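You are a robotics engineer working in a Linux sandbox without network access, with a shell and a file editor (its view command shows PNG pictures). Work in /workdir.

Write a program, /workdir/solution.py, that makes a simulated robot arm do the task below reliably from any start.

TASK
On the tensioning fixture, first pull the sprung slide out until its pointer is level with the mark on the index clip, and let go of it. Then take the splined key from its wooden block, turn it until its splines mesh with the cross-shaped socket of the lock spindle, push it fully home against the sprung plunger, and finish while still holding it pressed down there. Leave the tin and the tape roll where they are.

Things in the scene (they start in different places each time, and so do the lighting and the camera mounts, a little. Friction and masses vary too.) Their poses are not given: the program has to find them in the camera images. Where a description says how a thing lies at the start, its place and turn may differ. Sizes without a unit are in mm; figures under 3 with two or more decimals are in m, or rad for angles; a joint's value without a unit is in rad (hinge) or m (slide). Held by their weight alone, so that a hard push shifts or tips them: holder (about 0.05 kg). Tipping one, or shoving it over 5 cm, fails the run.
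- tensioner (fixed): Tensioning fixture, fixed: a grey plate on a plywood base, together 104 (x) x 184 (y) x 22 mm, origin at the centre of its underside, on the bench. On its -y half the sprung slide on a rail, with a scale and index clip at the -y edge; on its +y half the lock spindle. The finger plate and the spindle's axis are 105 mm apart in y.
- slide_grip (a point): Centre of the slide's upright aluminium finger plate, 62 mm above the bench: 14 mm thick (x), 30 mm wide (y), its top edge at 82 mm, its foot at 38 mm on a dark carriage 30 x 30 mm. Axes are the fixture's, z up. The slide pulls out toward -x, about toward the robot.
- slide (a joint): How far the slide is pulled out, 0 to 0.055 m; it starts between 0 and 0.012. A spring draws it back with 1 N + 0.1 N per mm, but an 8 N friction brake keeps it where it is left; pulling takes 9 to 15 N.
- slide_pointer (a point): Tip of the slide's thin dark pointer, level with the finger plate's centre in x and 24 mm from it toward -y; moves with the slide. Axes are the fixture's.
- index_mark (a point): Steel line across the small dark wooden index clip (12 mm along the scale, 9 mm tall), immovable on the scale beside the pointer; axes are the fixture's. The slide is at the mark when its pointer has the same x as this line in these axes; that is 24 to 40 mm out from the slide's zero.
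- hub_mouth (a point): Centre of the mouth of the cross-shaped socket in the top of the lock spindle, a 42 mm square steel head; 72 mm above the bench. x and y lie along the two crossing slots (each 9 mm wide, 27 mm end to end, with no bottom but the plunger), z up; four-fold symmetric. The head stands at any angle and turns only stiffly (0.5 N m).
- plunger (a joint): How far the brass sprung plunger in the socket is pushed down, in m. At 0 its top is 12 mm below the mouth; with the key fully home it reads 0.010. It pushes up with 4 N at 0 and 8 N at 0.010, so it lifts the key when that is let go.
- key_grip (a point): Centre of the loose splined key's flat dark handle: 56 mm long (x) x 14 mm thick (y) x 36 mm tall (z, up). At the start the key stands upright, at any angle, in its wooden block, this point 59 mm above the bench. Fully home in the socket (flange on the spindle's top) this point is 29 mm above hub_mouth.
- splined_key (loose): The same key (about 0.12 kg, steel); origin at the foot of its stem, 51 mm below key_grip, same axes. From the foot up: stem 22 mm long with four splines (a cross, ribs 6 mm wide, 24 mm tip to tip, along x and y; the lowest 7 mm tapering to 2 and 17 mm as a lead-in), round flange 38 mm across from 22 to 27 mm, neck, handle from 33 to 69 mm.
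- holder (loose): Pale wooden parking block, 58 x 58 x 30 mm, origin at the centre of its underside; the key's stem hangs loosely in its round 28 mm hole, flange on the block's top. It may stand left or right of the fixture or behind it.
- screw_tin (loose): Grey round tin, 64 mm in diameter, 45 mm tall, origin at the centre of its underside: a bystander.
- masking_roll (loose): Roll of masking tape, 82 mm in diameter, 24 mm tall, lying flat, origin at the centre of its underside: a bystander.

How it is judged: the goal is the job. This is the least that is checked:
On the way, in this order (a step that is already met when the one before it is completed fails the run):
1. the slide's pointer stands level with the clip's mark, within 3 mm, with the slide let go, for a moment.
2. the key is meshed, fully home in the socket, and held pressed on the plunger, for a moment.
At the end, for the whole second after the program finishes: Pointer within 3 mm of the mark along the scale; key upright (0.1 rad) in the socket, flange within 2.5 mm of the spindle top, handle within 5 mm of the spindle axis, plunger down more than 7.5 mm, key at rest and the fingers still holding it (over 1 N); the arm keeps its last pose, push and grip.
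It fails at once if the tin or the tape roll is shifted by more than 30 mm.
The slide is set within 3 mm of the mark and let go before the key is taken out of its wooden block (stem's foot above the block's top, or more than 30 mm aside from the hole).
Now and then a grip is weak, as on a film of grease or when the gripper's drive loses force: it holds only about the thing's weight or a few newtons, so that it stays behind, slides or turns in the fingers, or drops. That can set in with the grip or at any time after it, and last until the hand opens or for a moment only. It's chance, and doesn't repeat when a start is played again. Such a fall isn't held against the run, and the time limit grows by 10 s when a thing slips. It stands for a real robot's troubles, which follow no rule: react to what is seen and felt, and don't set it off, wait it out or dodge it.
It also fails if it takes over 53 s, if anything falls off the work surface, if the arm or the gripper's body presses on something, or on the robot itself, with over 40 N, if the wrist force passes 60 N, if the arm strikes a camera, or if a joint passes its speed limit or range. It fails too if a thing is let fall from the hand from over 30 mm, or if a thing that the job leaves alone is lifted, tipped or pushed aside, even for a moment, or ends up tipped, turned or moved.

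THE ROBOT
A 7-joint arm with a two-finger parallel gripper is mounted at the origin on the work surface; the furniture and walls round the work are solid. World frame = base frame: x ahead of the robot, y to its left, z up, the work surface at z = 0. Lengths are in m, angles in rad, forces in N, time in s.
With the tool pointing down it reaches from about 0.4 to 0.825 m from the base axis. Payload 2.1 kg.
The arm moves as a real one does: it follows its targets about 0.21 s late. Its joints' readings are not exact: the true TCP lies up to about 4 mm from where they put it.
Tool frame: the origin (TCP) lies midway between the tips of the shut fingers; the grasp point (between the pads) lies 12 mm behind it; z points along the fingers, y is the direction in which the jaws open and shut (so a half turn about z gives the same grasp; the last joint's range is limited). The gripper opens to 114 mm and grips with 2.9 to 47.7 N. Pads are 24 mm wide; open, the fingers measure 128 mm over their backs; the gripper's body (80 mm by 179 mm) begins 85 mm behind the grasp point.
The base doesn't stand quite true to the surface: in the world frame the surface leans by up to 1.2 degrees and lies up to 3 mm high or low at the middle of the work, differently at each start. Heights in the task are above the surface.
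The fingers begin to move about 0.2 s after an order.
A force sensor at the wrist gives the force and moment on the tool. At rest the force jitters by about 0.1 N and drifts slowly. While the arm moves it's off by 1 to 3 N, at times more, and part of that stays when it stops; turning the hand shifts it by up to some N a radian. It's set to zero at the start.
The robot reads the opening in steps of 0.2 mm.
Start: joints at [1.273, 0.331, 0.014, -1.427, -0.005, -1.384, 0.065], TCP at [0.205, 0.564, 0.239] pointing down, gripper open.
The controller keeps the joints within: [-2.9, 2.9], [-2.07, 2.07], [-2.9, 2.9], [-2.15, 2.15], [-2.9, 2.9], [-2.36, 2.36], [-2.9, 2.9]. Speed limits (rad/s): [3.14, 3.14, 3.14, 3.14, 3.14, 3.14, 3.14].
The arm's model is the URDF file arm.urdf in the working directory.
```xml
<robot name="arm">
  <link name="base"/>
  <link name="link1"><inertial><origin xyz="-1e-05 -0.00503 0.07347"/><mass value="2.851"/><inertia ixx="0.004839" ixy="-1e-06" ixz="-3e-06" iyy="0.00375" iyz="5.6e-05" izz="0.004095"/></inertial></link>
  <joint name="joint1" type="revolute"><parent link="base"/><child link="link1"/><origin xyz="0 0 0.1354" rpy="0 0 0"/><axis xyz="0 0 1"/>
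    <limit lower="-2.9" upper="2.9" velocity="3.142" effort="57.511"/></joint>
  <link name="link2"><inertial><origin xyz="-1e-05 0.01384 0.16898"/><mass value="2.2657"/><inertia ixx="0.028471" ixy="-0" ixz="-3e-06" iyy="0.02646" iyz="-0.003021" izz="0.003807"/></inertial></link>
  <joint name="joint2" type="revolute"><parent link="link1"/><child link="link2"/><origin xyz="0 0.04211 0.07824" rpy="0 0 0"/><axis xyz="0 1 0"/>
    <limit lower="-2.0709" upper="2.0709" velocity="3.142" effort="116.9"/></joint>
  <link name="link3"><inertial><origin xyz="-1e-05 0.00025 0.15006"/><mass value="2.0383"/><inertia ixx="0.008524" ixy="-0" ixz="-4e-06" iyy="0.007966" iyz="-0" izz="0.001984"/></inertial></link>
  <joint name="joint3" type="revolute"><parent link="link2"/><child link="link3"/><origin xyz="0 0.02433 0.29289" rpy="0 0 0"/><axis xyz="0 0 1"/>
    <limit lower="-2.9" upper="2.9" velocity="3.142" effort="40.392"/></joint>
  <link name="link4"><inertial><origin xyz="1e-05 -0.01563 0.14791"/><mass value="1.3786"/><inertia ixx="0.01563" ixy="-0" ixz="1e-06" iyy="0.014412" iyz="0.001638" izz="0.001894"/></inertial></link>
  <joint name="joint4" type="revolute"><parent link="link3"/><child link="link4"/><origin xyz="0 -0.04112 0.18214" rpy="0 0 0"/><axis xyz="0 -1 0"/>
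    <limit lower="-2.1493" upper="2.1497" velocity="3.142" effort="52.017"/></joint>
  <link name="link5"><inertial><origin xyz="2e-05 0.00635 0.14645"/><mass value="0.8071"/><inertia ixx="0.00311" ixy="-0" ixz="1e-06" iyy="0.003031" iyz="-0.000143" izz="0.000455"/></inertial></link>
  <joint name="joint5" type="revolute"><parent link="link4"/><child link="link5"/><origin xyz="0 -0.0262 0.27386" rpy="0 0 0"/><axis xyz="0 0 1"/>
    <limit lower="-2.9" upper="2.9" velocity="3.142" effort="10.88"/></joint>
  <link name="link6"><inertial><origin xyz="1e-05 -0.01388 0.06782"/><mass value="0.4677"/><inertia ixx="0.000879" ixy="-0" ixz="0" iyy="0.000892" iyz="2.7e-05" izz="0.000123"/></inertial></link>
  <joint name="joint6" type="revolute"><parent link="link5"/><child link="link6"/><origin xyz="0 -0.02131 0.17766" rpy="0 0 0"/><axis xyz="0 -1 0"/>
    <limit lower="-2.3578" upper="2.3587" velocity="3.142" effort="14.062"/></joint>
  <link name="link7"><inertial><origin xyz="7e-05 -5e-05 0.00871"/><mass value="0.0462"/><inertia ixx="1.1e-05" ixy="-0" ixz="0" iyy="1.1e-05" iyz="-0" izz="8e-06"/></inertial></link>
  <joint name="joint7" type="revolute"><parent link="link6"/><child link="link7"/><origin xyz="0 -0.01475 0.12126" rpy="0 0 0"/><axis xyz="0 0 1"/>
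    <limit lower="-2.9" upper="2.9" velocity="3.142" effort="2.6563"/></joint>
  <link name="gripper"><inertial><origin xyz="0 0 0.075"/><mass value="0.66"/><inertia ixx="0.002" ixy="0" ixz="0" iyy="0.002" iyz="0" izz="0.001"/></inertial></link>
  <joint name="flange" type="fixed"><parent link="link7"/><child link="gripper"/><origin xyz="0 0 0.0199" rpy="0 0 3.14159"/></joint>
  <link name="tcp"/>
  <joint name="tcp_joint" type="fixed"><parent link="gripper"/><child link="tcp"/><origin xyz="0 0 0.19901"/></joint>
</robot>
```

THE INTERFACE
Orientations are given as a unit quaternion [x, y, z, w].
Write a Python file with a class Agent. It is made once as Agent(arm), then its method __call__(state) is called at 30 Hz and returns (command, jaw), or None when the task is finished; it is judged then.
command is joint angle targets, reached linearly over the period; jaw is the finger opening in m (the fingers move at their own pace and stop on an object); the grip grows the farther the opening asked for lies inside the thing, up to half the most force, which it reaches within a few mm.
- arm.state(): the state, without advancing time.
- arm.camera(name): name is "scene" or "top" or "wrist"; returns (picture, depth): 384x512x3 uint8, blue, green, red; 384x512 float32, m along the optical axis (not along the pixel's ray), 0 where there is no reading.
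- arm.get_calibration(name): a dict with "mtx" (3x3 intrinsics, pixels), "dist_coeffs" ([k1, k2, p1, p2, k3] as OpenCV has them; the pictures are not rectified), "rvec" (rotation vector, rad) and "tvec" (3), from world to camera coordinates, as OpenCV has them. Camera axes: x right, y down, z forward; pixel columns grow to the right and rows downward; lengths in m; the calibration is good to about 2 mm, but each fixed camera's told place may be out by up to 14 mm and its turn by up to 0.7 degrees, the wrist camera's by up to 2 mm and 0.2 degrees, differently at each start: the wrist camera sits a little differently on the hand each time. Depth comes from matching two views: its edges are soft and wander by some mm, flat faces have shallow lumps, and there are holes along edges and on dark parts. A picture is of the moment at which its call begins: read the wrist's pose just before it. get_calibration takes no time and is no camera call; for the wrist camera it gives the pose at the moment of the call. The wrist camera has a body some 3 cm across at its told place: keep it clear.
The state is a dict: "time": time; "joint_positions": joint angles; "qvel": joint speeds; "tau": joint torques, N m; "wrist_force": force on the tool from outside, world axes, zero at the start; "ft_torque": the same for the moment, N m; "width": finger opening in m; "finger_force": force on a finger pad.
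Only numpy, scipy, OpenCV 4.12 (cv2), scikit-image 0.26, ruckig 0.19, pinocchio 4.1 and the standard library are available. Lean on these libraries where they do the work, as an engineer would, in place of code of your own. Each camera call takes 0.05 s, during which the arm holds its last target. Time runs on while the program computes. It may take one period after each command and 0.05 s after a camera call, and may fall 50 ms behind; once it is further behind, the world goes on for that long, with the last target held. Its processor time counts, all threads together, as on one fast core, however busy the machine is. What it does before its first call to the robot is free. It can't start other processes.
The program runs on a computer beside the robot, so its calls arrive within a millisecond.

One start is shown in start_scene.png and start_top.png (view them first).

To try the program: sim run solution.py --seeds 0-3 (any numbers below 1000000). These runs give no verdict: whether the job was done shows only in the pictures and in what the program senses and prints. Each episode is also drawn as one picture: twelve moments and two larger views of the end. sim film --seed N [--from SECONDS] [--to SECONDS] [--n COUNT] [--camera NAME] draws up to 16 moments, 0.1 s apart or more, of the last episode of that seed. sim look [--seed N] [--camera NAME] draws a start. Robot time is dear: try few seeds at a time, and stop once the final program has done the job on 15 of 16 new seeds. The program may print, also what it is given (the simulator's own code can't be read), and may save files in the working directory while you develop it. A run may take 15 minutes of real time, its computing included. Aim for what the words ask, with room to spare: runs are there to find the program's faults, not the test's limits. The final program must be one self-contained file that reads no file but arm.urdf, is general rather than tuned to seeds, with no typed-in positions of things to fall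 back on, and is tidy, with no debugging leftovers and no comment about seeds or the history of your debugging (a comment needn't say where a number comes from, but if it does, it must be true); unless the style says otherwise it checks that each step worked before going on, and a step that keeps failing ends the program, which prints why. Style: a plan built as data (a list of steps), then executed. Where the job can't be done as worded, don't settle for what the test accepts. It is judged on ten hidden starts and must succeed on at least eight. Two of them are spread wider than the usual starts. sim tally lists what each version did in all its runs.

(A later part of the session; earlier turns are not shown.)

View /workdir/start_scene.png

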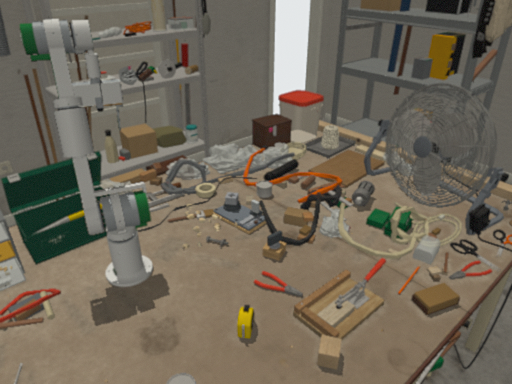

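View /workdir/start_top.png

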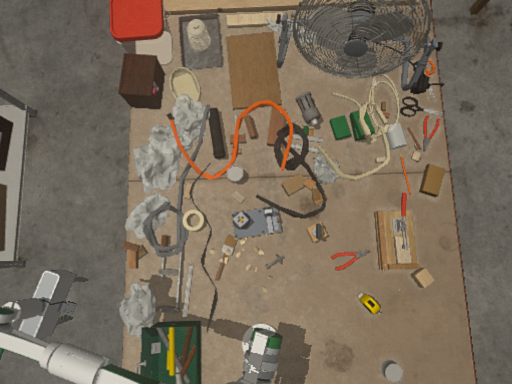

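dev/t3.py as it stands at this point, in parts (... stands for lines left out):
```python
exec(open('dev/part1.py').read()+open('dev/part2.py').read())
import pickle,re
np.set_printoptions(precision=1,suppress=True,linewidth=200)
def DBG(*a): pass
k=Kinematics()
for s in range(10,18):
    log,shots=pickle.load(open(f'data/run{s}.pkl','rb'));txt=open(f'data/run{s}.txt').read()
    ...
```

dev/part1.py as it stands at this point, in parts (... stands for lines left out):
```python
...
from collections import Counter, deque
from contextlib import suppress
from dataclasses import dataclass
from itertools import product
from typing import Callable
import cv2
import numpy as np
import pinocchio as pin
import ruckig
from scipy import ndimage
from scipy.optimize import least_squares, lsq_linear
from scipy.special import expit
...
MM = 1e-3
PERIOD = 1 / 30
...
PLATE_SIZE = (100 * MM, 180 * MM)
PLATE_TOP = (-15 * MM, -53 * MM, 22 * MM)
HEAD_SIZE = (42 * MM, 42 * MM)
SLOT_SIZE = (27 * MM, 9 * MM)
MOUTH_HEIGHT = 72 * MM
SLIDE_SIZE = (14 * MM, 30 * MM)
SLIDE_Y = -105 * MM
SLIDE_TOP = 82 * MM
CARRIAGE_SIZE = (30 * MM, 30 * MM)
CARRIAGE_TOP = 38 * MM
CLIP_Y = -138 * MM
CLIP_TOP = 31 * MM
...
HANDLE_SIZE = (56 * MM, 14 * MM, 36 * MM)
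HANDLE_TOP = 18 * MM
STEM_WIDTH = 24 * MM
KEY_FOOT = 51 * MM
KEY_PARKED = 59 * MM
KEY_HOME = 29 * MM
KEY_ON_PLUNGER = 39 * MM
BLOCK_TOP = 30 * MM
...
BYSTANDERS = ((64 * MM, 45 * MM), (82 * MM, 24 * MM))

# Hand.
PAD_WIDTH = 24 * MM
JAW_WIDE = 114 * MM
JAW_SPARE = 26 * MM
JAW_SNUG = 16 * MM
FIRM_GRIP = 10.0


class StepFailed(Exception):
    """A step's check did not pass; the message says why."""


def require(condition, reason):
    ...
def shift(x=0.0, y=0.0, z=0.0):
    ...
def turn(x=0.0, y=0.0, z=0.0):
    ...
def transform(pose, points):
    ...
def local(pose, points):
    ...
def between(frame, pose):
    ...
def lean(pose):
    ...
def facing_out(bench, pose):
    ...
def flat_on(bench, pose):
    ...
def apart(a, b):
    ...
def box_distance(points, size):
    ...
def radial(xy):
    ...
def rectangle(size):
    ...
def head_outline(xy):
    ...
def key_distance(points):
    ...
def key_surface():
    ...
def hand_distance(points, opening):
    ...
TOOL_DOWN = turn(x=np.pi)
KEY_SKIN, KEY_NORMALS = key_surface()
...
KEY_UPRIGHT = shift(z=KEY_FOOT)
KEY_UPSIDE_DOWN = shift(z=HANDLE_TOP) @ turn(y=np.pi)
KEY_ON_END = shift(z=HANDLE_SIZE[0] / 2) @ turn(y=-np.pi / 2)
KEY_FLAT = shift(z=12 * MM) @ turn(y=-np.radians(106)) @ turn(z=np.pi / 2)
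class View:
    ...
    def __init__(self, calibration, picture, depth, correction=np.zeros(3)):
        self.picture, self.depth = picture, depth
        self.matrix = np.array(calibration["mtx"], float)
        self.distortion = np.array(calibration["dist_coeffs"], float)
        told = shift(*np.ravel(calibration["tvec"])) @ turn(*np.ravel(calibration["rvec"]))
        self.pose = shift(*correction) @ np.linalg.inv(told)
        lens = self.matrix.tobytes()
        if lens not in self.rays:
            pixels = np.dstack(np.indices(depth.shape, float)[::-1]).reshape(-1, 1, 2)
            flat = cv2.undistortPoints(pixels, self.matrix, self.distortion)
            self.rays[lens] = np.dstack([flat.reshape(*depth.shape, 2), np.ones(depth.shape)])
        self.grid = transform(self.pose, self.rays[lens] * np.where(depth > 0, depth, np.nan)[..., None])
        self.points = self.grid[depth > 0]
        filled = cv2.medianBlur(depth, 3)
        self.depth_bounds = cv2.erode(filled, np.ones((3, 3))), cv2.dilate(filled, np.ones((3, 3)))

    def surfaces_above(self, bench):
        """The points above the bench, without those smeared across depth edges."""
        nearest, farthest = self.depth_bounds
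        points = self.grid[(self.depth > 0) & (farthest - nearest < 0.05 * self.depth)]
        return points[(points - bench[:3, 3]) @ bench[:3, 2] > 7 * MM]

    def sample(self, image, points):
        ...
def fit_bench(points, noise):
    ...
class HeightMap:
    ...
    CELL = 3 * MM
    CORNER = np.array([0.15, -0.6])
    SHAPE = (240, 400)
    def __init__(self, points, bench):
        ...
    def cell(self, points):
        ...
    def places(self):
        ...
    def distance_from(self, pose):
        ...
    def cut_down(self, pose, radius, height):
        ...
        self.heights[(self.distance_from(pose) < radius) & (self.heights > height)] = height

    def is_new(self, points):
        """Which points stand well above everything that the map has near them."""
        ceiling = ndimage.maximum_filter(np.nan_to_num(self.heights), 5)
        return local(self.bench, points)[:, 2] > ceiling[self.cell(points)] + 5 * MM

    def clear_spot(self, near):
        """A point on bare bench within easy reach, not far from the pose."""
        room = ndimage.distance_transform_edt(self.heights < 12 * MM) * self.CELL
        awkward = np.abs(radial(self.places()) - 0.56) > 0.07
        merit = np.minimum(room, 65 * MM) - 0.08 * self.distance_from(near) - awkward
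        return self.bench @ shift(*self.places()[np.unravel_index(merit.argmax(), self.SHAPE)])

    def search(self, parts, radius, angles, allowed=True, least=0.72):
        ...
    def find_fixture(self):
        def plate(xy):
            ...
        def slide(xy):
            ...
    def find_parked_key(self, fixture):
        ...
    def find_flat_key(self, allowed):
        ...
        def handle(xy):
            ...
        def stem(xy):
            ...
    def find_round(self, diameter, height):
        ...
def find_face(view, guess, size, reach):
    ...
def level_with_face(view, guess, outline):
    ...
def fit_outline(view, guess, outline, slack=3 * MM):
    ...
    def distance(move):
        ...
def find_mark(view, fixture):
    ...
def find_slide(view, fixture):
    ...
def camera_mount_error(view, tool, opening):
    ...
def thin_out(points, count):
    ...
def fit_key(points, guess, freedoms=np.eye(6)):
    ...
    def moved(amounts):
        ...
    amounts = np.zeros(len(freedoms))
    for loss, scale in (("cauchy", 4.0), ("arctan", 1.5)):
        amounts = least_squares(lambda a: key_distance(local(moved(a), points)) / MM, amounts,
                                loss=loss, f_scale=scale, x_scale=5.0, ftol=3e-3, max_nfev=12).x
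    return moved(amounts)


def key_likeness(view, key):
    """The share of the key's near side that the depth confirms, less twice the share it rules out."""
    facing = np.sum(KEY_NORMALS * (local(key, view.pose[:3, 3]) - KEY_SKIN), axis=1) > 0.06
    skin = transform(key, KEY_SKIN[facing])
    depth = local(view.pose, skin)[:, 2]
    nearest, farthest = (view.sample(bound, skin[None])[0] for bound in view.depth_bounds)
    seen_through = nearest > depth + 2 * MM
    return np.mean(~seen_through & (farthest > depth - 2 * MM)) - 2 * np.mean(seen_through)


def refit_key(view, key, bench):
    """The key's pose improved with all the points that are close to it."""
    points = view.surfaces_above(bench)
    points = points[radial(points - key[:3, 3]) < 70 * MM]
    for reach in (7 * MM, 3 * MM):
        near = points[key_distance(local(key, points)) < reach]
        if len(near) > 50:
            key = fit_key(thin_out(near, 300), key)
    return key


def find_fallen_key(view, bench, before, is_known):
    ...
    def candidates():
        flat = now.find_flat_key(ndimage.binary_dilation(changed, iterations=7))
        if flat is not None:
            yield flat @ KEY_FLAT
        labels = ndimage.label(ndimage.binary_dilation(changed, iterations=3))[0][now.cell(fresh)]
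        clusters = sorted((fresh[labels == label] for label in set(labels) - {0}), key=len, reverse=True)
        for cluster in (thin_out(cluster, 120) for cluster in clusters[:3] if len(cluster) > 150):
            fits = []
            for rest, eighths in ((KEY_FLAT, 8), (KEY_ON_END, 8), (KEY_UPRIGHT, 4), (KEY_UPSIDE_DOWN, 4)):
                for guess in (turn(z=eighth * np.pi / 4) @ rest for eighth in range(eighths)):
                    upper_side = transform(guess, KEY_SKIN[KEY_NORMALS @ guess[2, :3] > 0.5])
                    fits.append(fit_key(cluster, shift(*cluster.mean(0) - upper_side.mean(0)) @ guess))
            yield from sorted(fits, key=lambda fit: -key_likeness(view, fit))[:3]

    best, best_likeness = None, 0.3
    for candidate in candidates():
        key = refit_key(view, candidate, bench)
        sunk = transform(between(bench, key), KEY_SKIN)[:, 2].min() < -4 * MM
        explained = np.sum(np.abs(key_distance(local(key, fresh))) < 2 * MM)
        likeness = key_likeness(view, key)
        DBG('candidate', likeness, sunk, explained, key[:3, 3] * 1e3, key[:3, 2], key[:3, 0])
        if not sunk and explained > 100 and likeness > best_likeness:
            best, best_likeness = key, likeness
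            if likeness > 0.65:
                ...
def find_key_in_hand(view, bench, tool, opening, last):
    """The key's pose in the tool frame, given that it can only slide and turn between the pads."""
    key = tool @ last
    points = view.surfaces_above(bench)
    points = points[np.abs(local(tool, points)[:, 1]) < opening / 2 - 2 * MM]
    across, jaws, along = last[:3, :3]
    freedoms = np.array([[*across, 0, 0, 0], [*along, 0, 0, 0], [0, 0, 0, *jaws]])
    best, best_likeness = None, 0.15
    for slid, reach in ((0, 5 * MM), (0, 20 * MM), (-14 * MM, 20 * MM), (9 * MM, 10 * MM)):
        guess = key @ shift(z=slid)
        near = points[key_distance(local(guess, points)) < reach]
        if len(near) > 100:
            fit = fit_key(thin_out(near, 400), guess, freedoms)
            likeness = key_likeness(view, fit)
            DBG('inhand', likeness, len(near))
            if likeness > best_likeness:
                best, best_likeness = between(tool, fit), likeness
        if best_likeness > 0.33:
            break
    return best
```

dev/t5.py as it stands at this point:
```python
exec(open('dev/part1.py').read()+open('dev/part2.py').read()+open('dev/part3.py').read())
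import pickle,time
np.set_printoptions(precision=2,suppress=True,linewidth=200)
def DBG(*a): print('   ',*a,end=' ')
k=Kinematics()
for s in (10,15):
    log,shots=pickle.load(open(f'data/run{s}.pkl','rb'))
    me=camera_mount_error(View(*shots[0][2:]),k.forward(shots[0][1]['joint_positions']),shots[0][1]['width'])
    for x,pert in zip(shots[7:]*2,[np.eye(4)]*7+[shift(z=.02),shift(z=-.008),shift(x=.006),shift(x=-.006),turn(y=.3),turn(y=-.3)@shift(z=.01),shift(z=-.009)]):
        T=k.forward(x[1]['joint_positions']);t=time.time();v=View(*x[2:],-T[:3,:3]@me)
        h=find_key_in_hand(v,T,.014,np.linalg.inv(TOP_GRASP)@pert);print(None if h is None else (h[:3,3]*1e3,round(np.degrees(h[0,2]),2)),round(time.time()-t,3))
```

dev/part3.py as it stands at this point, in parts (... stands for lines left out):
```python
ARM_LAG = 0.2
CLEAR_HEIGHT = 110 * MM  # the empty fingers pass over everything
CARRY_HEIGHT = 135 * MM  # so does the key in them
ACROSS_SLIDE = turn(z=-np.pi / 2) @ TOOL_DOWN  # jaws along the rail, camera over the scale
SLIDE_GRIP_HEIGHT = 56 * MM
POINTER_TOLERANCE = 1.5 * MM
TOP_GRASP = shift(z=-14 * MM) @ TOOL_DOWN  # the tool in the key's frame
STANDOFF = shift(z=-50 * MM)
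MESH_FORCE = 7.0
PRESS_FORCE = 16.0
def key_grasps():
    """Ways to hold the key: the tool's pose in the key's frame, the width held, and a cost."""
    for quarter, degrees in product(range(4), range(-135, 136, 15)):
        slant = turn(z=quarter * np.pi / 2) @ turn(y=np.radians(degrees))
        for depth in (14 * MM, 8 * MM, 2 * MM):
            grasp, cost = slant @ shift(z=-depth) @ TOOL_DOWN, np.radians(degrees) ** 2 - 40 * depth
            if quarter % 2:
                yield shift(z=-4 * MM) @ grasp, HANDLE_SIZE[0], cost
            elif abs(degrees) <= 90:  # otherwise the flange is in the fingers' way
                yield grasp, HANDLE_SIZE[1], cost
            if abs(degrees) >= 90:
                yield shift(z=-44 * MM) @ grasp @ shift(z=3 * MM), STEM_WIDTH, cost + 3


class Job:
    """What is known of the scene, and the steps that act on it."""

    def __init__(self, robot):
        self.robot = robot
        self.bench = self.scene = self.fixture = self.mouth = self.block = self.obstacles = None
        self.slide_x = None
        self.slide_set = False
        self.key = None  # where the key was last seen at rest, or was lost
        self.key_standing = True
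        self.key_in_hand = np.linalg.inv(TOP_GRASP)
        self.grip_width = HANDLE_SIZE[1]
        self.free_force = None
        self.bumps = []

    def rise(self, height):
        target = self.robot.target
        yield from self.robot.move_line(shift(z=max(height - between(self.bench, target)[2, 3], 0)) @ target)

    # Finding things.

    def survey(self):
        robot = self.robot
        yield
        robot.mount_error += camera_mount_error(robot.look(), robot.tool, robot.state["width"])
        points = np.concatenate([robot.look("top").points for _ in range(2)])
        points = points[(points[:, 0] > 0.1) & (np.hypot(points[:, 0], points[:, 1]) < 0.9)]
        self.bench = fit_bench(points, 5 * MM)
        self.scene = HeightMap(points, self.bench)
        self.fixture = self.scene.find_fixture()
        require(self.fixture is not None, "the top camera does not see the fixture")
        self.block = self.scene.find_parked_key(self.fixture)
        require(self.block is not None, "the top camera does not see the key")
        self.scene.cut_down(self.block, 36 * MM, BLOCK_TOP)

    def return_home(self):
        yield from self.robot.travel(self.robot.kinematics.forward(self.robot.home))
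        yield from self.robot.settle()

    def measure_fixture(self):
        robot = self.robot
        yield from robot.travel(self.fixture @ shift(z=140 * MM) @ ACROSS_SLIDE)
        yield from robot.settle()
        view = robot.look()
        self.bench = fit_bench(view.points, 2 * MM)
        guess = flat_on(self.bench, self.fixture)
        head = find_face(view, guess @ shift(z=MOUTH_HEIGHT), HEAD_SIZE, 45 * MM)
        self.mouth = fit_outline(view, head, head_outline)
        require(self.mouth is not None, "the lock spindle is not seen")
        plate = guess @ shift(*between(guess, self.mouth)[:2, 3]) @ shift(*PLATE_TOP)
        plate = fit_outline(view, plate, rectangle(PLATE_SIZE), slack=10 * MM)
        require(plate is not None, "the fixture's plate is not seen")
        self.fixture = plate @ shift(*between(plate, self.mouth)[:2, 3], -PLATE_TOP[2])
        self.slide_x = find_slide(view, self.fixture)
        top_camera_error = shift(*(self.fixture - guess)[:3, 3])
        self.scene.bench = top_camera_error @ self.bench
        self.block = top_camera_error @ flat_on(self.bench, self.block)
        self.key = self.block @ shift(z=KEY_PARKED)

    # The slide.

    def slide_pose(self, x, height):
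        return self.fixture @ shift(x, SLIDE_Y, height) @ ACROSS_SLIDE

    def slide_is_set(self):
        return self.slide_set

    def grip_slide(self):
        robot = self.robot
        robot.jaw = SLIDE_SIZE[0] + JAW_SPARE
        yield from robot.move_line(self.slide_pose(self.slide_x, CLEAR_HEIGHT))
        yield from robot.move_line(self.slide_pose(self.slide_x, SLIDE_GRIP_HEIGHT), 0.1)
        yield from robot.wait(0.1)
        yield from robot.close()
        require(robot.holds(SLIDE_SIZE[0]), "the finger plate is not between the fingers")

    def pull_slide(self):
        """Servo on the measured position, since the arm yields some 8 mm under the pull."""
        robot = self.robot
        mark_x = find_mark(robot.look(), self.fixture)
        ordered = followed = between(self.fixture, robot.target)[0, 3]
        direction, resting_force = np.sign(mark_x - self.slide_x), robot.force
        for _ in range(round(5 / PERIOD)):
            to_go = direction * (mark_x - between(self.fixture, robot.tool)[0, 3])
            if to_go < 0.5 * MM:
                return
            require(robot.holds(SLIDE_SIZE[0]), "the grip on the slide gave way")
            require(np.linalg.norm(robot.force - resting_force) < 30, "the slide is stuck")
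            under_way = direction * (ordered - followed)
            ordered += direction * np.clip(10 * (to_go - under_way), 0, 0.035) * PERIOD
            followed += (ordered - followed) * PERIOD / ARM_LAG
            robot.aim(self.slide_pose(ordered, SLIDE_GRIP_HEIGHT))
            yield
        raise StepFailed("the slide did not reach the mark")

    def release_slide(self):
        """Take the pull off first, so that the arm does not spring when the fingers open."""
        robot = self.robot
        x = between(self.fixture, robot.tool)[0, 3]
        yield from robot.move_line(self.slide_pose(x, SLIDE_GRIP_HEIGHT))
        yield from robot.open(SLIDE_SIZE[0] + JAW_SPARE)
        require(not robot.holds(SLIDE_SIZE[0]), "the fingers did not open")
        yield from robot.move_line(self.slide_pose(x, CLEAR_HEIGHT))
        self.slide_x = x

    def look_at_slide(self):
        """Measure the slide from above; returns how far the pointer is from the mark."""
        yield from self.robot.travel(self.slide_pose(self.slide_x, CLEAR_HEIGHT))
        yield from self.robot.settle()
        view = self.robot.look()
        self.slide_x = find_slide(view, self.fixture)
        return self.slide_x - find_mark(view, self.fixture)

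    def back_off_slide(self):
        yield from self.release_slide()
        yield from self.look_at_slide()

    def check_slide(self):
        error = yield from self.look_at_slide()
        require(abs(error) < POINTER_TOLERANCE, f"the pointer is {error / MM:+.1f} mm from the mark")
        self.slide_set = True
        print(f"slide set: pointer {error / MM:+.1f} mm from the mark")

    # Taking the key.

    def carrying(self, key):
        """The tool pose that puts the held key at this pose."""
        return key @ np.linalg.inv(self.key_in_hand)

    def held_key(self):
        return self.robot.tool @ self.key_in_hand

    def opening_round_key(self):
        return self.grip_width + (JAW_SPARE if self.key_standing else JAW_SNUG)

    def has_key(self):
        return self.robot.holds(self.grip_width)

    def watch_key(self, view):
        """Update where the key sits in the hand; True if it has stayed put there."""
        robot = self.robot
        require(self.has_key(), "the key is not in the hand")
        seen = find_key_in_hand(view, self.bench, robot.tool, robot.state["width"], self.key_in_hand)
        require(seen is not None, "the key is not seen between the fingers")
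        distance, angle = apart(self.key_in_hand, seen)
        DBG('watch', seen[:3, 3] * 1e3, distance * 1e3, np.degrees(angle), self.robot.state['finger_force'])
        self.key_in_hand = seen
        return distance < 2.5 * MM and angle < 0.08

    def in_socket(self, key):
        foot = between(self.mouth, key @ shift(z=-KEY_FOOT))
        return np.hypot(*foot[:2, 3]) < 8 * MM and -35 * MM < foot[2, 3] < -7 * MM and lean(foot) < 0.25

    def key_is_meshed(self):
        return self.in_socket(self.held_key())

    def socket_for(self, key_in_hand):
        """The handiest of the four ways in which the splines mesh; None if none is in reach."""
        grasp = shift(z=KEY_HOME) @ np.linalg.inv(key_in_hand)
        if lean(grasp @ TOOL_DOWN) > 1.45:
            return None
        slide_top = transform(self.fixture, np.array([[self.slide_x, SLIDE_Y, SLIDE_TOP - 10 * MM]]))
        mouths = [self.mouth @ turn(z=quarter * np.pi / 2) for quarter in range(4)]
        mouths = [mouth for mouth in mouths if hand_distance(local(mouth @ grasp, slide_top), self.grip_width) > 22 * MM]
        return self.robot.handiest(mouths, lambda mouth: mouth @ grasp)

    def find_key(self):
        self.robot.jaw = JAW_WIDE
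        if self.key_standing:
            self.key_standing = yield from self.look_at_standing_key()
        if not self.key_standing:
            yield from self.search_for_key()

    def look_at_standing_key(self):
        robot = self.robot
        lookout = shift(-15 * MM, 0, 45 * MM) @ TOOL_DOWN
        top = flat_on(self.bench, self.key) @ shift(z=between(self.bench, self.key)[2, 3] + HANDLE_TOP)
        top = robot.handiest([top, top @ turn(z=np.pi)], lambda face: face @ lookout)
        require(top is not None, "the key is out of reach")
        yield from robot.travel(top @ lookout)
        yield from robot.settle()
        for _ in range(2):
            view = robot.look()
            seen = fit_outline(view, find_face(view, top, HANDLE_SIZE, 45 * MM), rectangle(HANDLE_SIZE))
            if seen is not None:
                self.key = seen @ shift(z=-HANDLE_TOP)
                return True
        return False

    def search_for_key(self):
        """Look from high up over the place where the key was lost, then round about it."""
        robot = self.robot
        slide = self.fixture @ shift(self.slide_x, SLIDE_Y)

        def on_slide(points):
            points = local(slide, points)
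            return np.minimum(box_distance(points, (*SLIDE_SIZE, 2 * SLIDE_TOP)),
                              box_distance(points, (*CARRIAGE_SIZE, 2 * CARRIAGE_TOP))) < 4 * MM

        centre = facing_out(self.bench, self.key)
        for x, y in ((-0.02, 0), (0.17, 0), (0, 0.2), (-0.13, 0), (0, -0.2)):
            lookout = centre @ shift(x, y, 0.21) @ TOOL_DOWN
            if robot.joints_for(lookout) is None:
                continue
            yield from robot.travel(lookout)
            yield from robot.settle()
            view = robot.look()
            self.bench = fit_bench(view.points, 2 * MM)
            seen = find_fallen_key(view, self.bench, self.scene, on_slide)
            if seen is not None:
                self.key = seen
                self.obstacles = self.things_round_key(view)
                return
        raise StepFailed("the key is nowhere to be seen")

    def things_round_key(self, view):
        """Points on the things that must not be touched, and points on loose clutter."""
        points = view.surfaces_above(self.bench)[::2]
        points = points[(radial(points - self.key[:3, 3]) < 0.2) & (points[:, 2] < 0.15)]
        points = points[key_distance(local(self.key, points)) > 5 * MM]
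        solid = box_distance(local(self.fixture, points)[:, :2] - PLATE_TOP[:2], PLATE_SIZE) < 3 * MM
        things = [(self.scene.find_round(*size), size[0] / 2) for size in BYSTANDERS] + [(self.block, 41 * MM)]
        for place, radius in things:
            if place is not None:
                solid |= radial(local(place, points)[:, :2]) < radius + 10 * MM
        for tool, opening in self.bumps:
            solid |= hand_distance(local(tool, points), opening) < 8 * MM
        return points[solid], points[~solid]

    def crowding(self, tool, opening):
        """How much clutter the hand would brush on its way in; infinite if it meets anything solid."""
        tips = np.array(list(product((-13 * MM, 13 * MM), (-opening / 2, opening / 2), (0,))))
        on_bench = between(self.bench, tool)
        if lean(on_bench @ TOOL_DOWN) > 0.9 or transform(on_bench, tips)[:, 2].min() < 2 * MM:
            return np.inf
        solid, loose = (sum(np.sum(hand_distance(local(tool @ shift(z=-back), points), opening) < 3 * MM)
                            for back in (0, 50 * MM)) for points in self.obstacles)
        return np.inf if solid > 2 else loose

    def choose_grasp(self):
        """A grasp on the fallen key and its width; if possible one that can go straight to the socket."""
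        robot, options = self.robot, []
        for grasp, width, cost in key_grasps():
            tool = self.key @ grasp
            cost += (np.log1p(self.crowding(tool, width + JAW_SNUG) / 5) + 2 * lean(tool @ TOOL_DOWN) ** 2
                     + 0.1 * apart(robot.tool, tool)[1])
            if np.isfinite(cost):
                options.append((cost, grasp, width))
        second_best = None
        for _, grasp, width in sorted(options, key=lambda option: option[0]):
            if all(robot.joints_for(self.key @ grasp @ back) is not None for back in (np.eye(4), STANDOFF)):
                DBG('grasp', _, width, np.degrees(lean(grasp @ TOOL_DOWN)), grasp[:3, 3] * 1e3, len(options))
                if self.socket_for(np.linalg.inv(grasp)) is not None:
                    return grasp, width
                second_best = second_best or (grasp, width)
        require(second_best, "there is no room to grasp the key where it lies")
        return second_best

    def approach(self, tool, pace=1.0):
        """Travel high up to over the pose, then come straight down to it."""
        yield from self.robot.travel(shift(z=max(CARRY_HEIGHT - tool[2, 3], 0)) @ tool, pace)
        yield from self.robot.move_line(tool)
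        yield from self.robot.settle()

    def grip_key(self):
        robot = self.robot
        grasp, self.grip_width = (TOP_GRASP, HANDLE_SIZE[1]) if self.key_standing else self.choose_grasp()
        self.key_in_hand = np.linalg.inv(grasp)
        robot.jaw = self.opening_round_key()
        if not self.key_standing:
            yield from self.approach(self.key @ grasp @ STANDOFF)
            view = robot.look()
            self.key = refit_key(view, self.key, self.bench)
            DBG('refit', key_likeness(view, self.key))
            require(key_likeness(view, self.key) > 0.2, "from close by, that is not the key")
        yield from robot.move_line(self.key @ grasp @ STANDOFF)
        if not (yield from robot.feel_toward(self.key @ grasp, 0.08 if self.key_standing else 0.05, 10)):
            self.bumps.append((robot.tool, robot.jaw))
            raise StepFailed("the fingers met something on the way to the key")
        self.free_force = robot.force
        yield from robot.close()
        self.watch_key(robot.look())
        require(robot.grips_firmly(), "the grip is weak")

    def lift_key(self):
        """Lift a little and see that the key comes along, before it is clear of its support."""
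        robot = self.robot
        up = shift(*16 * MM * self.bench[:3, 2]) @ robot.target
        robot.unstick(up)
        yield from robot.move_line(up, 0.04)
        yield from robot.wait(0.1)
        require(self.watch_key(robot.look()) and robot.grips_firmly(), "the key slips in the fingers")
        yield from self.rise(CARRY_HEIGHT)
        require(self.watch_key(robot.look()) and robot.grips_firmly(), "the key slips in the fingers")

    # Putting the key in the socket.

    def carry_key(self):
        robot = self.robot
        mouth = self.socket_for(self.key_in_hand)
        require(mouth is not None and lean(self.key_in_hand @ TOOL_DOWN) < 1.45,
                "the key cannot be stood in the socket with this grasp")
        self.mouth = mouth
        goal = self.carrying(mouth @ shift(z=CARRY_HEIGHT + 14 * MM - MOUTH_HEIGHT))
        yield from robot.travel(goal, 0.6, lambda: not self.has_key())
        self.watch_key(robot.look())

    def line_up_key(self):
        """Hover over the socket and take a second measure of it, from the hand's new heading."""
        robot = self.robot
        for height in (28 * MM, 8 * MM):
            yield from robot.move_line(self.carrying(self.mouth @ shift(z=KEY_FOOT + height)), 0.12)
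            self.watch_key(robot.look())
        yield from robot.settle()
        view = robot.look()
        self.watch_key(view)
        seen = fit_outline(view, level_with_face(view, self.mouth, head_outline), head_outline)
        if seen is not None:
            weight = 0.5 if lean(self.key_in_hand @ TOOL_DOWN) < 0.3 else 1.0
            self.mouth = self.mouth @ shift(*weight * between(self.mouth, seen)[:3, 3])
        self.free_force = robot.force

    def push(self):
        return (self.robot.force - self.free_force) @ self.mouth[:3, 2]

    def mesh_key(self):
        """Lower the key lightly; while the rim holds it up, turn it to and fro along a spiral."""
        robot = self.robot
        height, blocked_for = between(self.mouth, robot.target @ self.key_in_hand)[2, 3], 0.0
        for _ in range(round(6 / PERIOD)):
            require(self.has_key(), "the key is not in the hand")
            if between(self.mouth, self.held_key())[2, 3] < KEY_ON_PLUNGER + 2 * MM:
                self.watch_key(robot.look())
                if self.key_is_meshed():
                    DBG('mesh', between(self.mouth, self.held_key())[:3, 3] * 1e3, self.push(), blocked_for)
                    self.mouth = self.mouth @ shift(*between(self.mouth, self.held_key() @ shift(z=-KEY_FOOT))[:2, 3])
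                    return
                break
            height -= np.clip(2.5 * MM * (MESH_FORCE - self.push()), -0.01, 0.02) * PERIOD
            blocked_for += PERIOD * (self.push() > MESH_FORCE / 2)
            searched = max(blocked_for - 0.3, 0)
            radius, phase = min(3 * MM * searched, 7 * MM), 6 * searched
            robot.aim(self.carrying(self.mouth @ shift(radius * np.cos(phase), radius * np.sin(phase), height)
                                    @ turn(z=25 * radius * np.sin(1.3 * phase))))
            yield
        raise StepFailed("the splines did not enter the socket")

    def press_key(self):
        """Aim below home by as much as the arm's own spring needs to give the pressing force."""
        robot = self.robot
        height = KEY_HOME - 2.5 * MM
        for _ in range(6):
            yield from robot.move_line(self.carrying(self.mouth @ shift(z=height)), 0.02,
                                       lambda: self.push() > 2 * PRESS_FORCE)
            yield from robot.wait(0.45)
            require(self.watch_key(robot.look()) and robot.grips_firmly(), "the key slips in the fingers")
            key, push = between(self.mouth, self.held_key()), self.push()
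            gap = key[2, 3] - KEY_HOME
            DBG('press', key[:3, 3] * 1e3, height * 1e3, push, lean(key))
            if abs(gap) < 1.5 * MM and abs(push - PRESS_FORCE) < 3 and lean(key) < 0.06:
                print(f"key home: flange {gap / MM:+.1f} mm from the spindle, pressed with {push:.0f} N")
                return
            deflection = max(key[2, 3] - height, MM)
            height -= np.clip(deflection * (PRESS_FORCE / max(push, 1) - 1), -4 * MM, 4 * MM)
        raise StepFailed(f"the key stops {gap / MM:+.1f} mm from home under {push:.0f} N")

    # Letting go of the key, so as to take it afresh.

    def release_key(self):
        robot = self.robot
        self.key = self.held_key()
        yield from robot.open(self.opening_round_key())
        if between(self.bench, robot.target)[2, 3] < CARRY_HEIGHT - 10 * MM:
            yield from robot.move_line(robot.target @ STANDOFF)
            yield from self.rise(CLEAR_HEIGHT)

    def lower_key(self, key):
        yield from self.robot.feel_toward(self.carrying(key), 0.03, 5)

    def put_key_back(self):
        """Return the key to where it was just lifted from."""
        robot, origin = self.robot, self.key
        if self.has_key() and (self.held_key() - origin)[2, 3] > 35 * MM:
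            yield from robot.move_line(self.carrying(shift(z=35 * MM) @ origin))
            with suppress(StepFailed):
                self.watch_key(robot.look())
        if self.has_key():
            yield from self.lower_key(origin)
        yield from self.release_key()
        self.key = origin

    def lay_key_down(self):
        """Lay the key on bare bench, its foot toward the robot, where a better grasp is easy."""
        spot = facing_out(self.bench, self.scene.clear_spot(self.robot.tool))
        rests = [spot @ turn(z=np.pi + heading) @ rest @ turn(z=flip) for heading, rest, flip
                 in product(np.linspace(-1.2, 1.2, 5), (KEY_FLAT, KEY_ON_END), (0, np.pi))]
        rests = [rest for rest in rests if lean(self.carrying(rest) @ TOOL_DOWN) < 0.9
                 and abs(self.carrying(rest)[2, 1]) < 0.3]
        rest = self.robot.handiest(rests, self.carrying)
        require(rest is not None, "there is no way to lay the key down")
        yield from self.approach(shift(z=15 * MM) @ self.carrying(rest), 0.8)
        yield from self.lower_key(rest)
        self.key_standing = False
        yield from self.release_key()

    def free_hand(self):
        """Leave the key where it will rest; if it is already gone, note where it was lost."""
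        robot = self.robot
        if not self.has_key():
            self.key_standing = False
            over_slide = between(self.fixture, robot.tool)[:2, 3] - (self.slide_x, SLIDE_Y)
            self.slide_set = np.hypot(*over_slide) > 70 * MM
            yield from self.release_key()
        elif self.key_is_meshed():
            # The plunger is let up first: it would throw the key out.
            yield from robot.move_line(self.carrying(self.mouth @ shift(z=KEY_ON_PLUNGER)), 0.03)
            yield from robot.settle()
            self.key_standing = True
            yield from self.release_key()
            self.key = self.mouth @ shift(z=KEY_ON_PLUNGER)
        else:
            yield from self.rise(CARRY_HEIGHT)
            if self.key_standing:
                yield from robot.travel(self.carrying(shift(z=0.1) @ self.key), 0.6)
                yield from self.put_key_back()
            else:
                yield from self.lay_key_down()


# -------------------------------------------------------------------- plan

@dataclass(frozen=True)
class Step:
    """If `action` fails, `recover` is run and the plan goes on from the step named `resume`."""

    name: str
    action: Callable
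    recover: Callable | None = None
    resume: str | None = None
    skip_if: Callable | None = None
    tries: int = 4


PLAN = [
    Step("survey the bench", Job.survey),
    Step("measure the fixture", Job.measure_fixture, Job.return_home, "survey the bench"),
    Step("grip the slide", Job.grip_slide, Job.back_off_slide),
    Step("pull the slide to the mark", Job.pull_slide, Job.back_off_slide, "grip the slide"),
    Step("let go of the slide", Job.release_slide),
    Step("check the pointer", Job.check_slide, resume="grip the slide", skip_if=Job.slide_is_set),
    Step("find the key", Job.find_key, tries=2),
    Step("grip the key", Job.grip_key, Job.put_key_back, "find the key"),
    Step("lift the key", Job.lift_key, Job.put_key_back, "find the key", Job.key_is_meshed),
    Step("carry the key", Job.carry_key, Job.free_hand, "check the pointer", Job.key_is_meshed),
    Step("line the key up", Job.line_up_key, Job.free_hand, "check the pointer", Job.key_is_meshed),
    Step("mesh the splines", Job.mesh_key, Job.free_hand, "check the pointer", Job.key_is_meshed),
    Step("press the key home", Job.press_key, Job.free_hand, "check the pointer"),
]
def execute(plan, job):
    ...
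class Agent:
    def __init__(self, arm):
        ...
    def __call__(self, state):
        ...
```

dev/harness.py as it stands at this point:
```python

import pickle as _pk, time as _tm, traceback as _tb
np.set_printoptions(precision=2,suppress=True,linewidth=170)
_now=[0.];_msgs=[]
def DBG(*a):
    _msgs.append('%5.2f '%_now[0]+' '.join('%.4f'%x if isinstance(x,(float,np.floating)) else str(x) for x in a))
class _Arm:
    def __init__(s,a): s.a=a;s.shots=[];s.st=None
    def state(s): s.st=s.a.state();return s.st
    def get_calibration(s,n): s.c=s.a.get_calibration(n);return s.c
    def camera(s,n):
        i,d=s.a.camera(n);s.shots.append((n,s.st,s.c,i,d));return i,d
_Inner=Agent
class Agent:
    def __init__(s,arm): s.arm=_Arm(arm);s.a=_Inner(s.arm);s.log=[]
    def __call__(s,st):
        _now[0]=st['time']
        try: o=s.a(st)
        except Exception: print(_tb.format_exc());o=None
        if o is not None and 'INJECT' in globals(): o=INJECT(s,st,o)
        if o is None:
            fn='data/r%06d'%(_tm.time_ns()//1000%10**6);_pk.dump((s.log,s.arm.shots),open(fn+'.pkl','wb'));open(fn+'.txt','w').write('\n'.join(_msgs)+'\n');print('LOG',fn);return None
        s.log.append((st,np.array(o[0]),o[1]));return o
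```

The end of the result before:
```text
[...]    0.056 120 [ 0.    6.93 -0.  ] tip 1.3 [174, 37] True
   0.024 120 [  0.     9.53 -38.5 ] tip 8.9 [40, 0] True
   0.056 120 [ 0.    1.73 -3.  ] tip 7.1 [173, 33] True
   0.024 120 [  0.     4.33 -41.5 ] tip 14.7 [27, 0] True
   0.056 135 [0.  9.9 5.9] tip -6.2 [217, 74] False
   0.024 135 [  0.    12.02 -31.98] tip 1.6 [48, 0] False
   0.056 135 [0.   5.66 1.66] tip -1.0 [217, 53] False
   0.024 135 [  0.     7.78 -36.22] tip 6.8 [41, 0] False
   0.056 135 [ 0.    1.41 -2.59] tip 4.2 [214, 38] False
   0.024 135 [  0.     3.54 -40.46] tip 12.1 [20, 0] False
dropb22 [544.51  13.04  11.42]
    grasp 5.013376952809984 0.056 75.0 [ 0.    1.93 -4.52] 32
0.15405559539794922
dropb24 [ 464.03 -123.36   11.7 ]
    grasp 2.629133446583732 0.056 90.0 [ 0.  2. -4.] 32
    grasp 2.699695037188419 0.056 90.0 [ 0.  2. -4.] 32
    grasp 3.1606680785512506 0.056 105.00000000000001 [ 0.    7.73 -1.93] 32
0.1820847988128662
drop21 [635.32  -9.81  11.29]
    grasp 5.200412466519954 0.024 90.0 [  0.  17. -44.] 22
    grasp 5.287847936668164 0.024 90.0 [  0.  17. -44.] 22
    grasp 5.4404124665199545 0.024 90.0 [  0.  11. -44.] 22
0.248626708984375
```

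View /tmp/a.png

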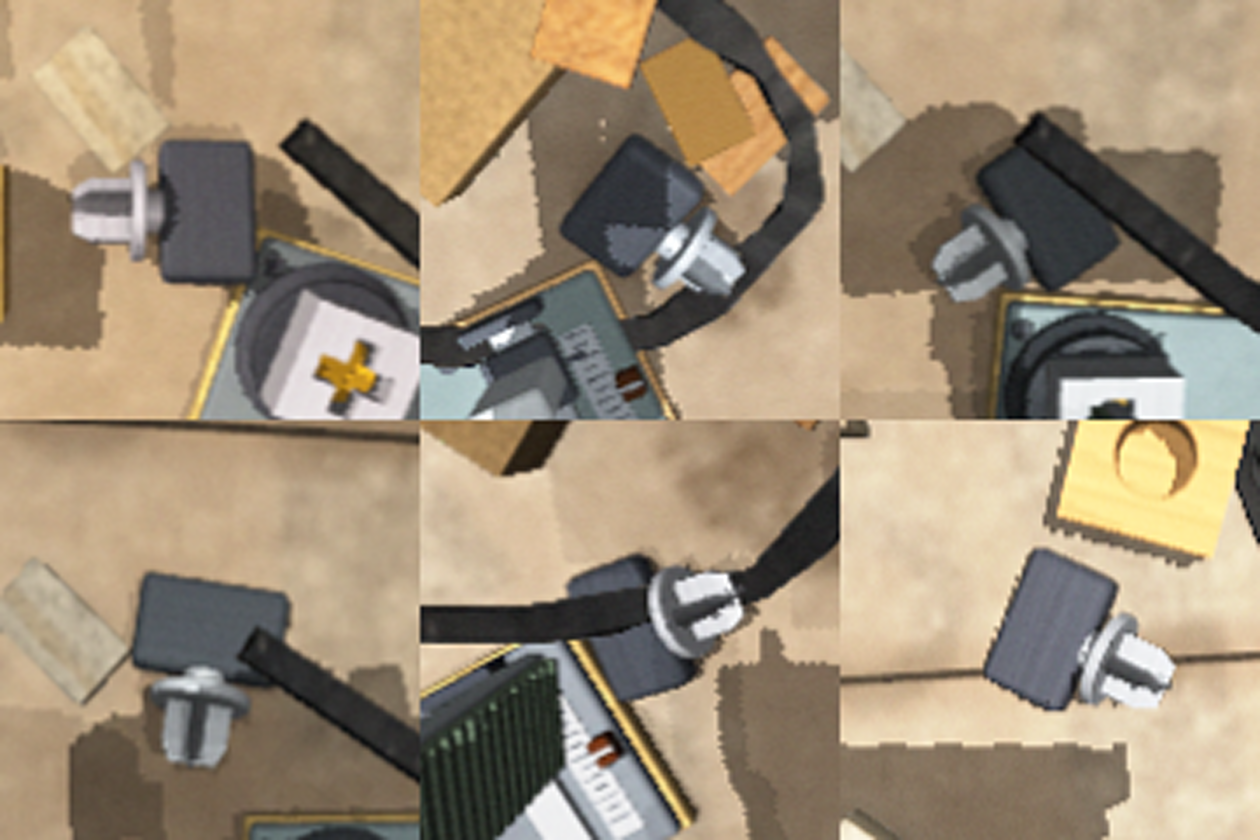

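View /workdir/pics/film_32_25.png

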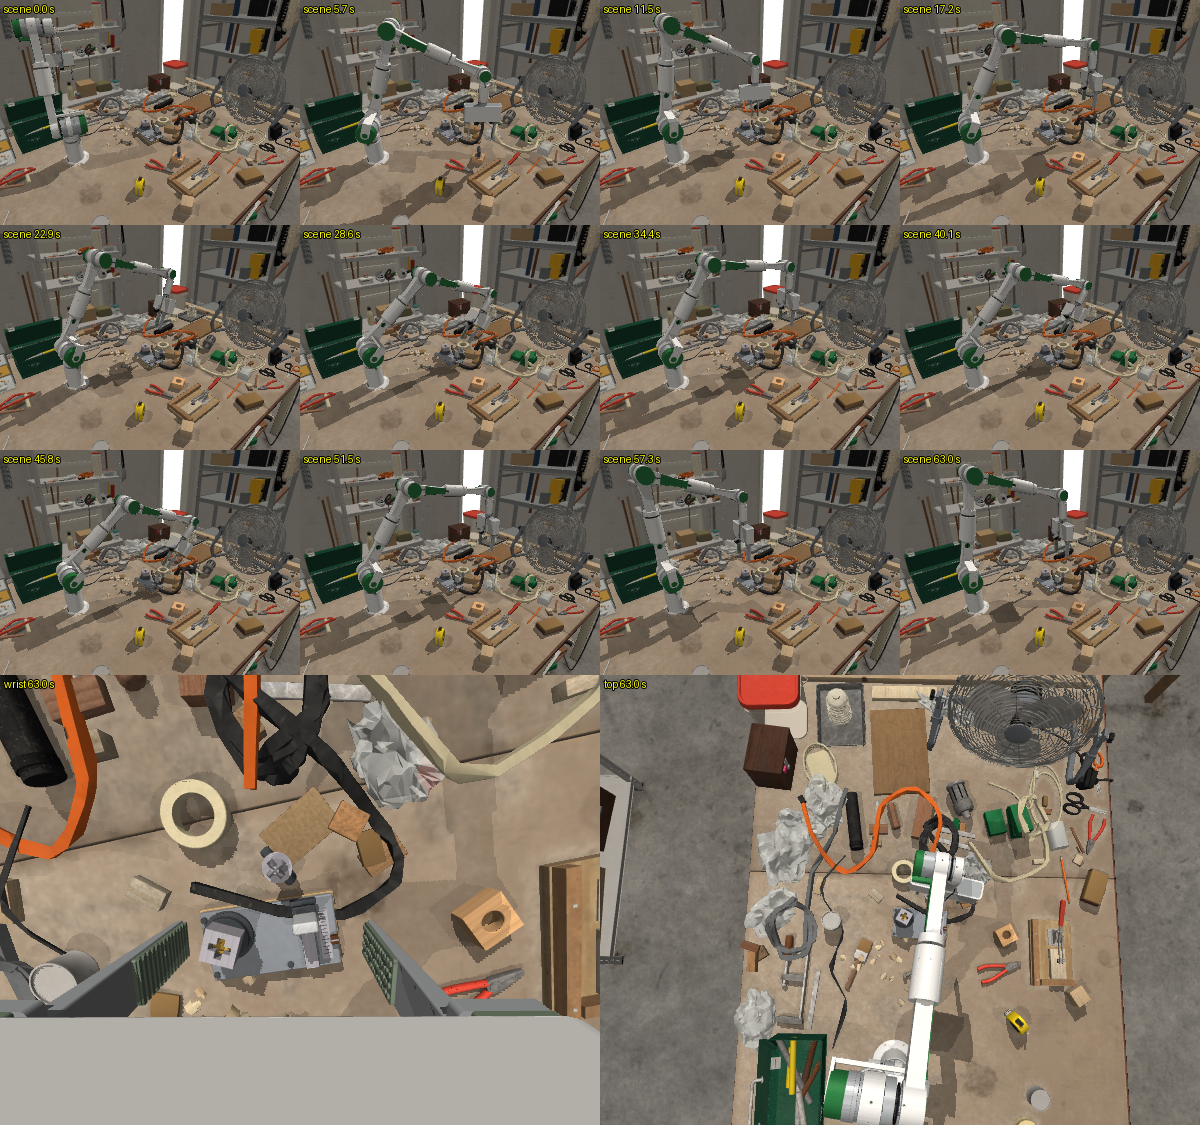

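```bash
cd /workdir; python3 - <<'E'
def rep(s,a,b):
    assert a in s,a
    return s.replace(a,b)
s=open('dev/part1.py').read()
s=rep(s,"FIRM_GRIP = 10.0","FIRM_GRIP = 18.0")
a=s.index("def key_likeness");b=s.index("def refit_key")
s=s[:a]+'''def key_likeness(view, key):
    """The share of sight lines to the key that end on it, less twice the share that pass through."""
    facing = np.sum(KEY_NORMALS * (local(key, view.pose[:3, 3]) - KEY_SKIN), axis=1) > 0.06
    skin = transform(key, KEY_SKIN[facing])[None]
    through = view.sample(view.nearest, skin)[0] > local(view.pose, skin[0])[:, 2] + 2 * MM
    on_key = np.abs(key_distance(local(key, view.sample(view.grid, skin)[0]))) < 2 * MM
    return np.mean(on_key) - 2 * np.mean(through & ~on_key)


'''+s[b:]
s=rep(s,'''        self.depth_bounds = cv2.erode(filled, np.ones((3, 3))), cv2.dilate(filled, np.ones((3, 3)))''','''        self.nearest, self.farthest = cv2.erode(filled, np.ones((3, 3))), cv2.dilate(filled, np.ones((3, 3)))''')
s=rep(s,'''        nearest, farthest = self.depth_bounds
''','');s=rep(s,"(farthest - nearest <","(self.farthest - self.nearest <")
s=rep(s,"None, 0.3\n","None, 0.55\n");s=rep(s,"likeness > 0.65","likeness > 0.7");s=rep(s,"best_likeness > 0.33","best_likeness > 0.5");s=rep(s,"None, 0.15\n","None, 0.25\n")
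s=rep(s,'''    def clear_spot(self''','''    def biggest_gain(self, later, ignored):
        """Where a later map from the same camera has grown most, away from the ignored pose."""
        gain = np.clip(np.nan_to_num(later.heights - self.heights), -25 * MM, 25 * MM)
        gain[(self.distance_from(ignored) < 25 * MM) | (radial(self.places()) > 0.82)
             | ndimage.binary_dilation(np.fmax(later.heights, self.heights) > 0.14, iterations=10)] = 0
        gain = ndimage.gaussian_filter(gain, 15 * MM / self.CELL)
        DBG('gain', gain.max() * 1e3, self.peak(gain)[:2, 3])
        return self.peak(gain) if gain.max() > 4 * MM else None

    def peak(self, values):
        """The place on the bench of the cell with the highest value."""
        return self.bench @ shift(*self.places()[np.unravel_index(values.argmax(), self.SHAPE)])

    def clear_spot(self''')
s=rep(s,'''        merit = np.minimum(room, 65 * MM) - 0.08 * self.distance_from(near) - awkward
        return self.bench @ shift(*self.places()[np.unravel_index(merit.argmax(), self.SHAPE)])''','''        return self.peak(np.minimum(room, 65 * MM) - 0.08 * self.distance_from(near) - awkward)''')
open('dev/part1.py','w').write(s)
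s=open('dev/part3.py').read()
s=rep(s,'''    def survey(self):''','''    def map_from_top(self):
        points = np.concatenate([self.robot.look("top").points for _ in range(2)])
        points = points[(points[:, 0] > 0.1) & (radial(points[:, :2]) < 0.9)]
        return HeightMap(points, fit_bench(points, 5 * MM))

    def survey(self):''')
a=s.index('        points = np.concatenate([robot.look("top")');b=s.index("        self.fixture = self.scene.find_fixture()")
s=s[:a]+"        self.scene = self.map_from_top()\n"+s[b:]
a=s.index("    def search_for_key");b=s.index("    def things_round_key")
s=s[:a]+'''    def look_for_fallen_key(self):
        robot = self.robot
        slide = self.fixture @ shift(self.slide_x, SLIDE_Y)

        def on_slide(points):
            points = local(slide, points)
            return np.minimum(box_distance(points, (*SLIDE_SIZE, 2 * SLIDE_TOP)),
                              box_distance(points, (*CARRIAGE_SIZE, 2 * CARRIAGE_TOP))) < 4 * MM

        place = facing_out(self.bench, self.key)
        outward = np.clip(radial(place[:2, 3]) - 0.04, 0.38, 0.68) - radial(place[:2, 3])
        yield from robot.travel(place @ shift(outward, 0, 0.2) @ TOOL_DOWN)
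        yield from robot.settle()
        view = robot.look()
        self.bench = fit_bench(view.points, 2 * MM)
        seen = find_fallen_key(view, self.bench, self.scene, on_slide)
        if seen is not None:
            self.key = seen
            self.obstacles = self.things_round_key(view)
        return seen is not None

'''+s[b:]
s=rep(s,'''    def find_key(self):
''','''    def find_key(self):
        """Look where the key should stand, then round that place, then over the whole bench."""
''')
s=rep(s,'''        if not self.key_standing:
            yield from self.search_for_key()
''','''        if self.key_standing or (yield from self.look_for_fallen_key()):
            return
        yield from self.return_home()
        place = self.scene.biggest_gain(self.map_from_top(), self.fixture @ shift(self.slide_x, SLIDE_Y))
        require(place is not None, "the key is nowhere to be seen")
        self.key = place
        require((yield from self.look_for_fallen_key()), "the key is not recognised where the bench has changed")
''')
s=rep(s,'''Job.grip_key, Job.put_key_back, "find the key"),''','''Job.grip_key, Job.put_key_back, "find the key"),''')
open('dev/part3.py','w').write(s)
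s=open('dev/harness.py').read()
s=rep(s,"        if o is None:\n","        if st['time']>52 and 'INJECT' in globals(): print('HARNESS STOP');o=None\n        if o is None:\n")
open('dev/harness.py','w').write(s)
E
OMP_NUM_THREADS=1 python3 dev/t6.py | grep -v "candidate -\|search\|^ \[\|^\["
```

```text
1905
    candidate 0.07 False 0 [462.9  -86.87  13.86] [-0.13 -0.99 -0.09] [-0.99  0.13  0.02]
    candidate 0.78 False 482 [ 426.19 -192.     59.19] [-0.02  0.01  1.  ] [-0.95  0.31 -0.02]
20 9 [ 426.19 -192.     59.19] 0.82
    inhand 0.77 1515
top 5 (array([ -0.87,   0.  , -14.48]), np.float64(0.008)) 0.016
    inhand 0.75 1500
top 7 (array([ -1.04,   0.  , -14.5 ]), np.float64(0.012)) 0.017
    inhand 0.76 1488
top 18 (array([ -0.02,   0.  , -14.1 ]), np.float64(0.007)) 0.017
    inhand 0.78 1510
top 19 (array([ -0.13,   0.  , -14.27]), np.float64(0.01)) 0.016
    inhand 0.75 1482
top 7 (array([ -1.16,  -0.  , -14.55]), np.float64(0.012)) 0.024
    inhand 0.26 122
    inhand 0.75 1500
top 7 (array([ -1.04,   0.  , -14.5 ]), np.float64(0.012)) 0.025
    inhand 0.75 1499
top 7 (array([ -1.04,   0.  , -14.5 ]), np.float64(0.012)) 0.018
    inhand 0.74 1404
top 5 (array([ -1.48,   0.  , -14.59]), np.float64(0.008)) 0.017
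    inhand 0.75 1240
top 7 (array([ -0.99,  -0.  , -14.5 ]), np.float64(0.01)) 0.02
    inhand 0.77 1499
top 19 (array([ -0.04,   0.  , -14.21]), np.float64(0.01)) 0.018
    inhand 0.21 104
    inhand 0.78 1651
top 19 (array([ -0.1 ,  -0.  , -14.22]), np.float64(0.014)) 0.024
    inhand 0.77 1515
top 5 (array([ -0.87,   0.  , -14.48]), np.float64(0.008)) 0.019
    candidate 0.77 False 691 [643.07 -19.31   9.79] [ 0.59  0.75 -0.29] [ 0.78 -0.62 -0.02]
21 9 [643.07 -19.31   9.79] 0.52
    candidate 0.79 False 680 [635.56 -10.04   9.57] [ 0.46  0.84 -0.29] [ 0.87 -0.49 -0.01]
21 12 [635.56 -10.04   9.57] 0.5
    candidate 0.8 False 1131 [615.56  -1.87  10.27] [ 0.34  0.9  -0.28] [ 0.93 -0.36 -0.02]
21 15 [615.56  -1.87  10.27] 0.53
refit 0.8028534370946822
    inhand 0.88 3917
17 [ 0.28 -0.35 -2.13] 0.023
    inhand 0.8 4061
18 [ 0.39 -0.35 -2.2 ] 0.021
    inhand 0.85 4077
19 [ 0.45 -0.35 -2.2 ] 0.019
    inhand 0.85 4152
23 [-0.01 -0.35 -2.34] 0.019
    inhand 0.88 4738
26 [ 0.   -0.35 -2.6 ] 0.022
    candidate 0.45 False 871 [505.   -18.75   8.7 ] [ 0.5  -0.83 -0.25] [-0.85 -0.53  0.05]
    candidate 0.77 False 942 [510.22 -17.91   7.9 ] [ 0.62 -0.74 -0.26] [-0.77 -0.64  0.02]
22 9 [510.22 -17.91   7.9 ] 0.74
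    candidate 0.85 False 1043 [542.1   14.92   7.07] [ 0.79 -0.55 -0.27] [-0.57 -0.82  0.01]
22 15 [542.1   14.92   7.07] 0.49
    candidate 0.76 False 1101 [543.24  13.8    7.4 ] [ 0.8  -0.54 -0.27] [-0.56 -0.83  0.01]
22 16 [543.24  13.8    7.4 ] 0.5
    candidate 0.36 False 1415 [880.76 259.27  48.12] [ 0.15 -0.98 -0.13] [-0.98 -0.14 -0.12]
    candidate 0.36 False 393 [870.66 243.57  45.53] [ 0.99 -0.07 -0.13] [-0.09 -0.99 -0.14]
    candidate 0.33 False 916 [886.17 257.42  48.2 ] [0.99 0.13 0.09] [ 0.14 -0.97 -0.2 ]
    candidate 0.35 False 1079 [887.77 298.98  39.95] [ 0.83 -0.52 -0.2 ] [-0.23 -0.66  0.72]
    candidate 0.28 False 774 [880.83 306.59  35.69] [ 0.73  0.14 -0.67] [ 0.56 -0.68  0.48]
    candidate 0.29 False 1115 [888.31 298.65  39.94] [ 0.76 -0.63 -0.14] [-0.37 -0.6   0.71]
22 19 None 1.21
    candidate 0.02 False 17 [551.31 272.95   4.96] [-0.89  0.36 -0.29] [ 0.41  0.9  -0.12]
    candidate 0.22 False 1143 [876.24 317.3   46.46] [-0.07  0.99 -0.12] [ 0.99  0.05 -0.14]
    candidate 0.32 False 1196 [890.84 297.95  40.58] [ 0.79 -0.6  -0.14] [-0.35 -0.62  0.7 ]
    candidate 0.19 False 1195 [875.44 321.56  45.86] [-0.3   0.95 -0.13] [ 0.93  0.26 -0.25]
    candidate 0.46 False 1196 [876.32 278.04  50.42] [0.64 0.76 0.11] [ 0.76 -0.65  0.04]
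    candidate 0.39 False 1334 [870.32 277.57  48.46] [-0.87  0.45 -0.17] [0.43 0.89 0.16]
    candidate 0.34 False 536 [891.67 260.41  36.47] [ 0.89  0.12 -0.43] [0.35 0.42 0.84]
22 20 None 1.55
    candidate 0.83 False 1101 [542.42  14.53   6.84] [ 0.78 -0.56 -0.27] [-0.58 -0.81  0.02]
22 12 [542.42  14.53   6.84] 0.48
refit 0.769620253164557
    inhand 0.81 4257
14 [-0.74  0.85 -1.79] 0.019
    candidate 0.9 False 1426 [589.09 178.97  12.48] [-0.28 -0.93 -0.25] [-0.96  0.29 -0.02]
23 12 [589.09 178.97  12.48] 0.52
    candidate 0.84 False 1669 [587.16 179.18  11.86] [-0.31 -0.92 -0.25] [-0.95  0.32 -0.01]
23 9 [587.16 179.18  11.86] 0.55
refit 0.8365180467091295
    inhand 0.86 5295
11 [ 1.62  0.23 -1.52] 0.024
```

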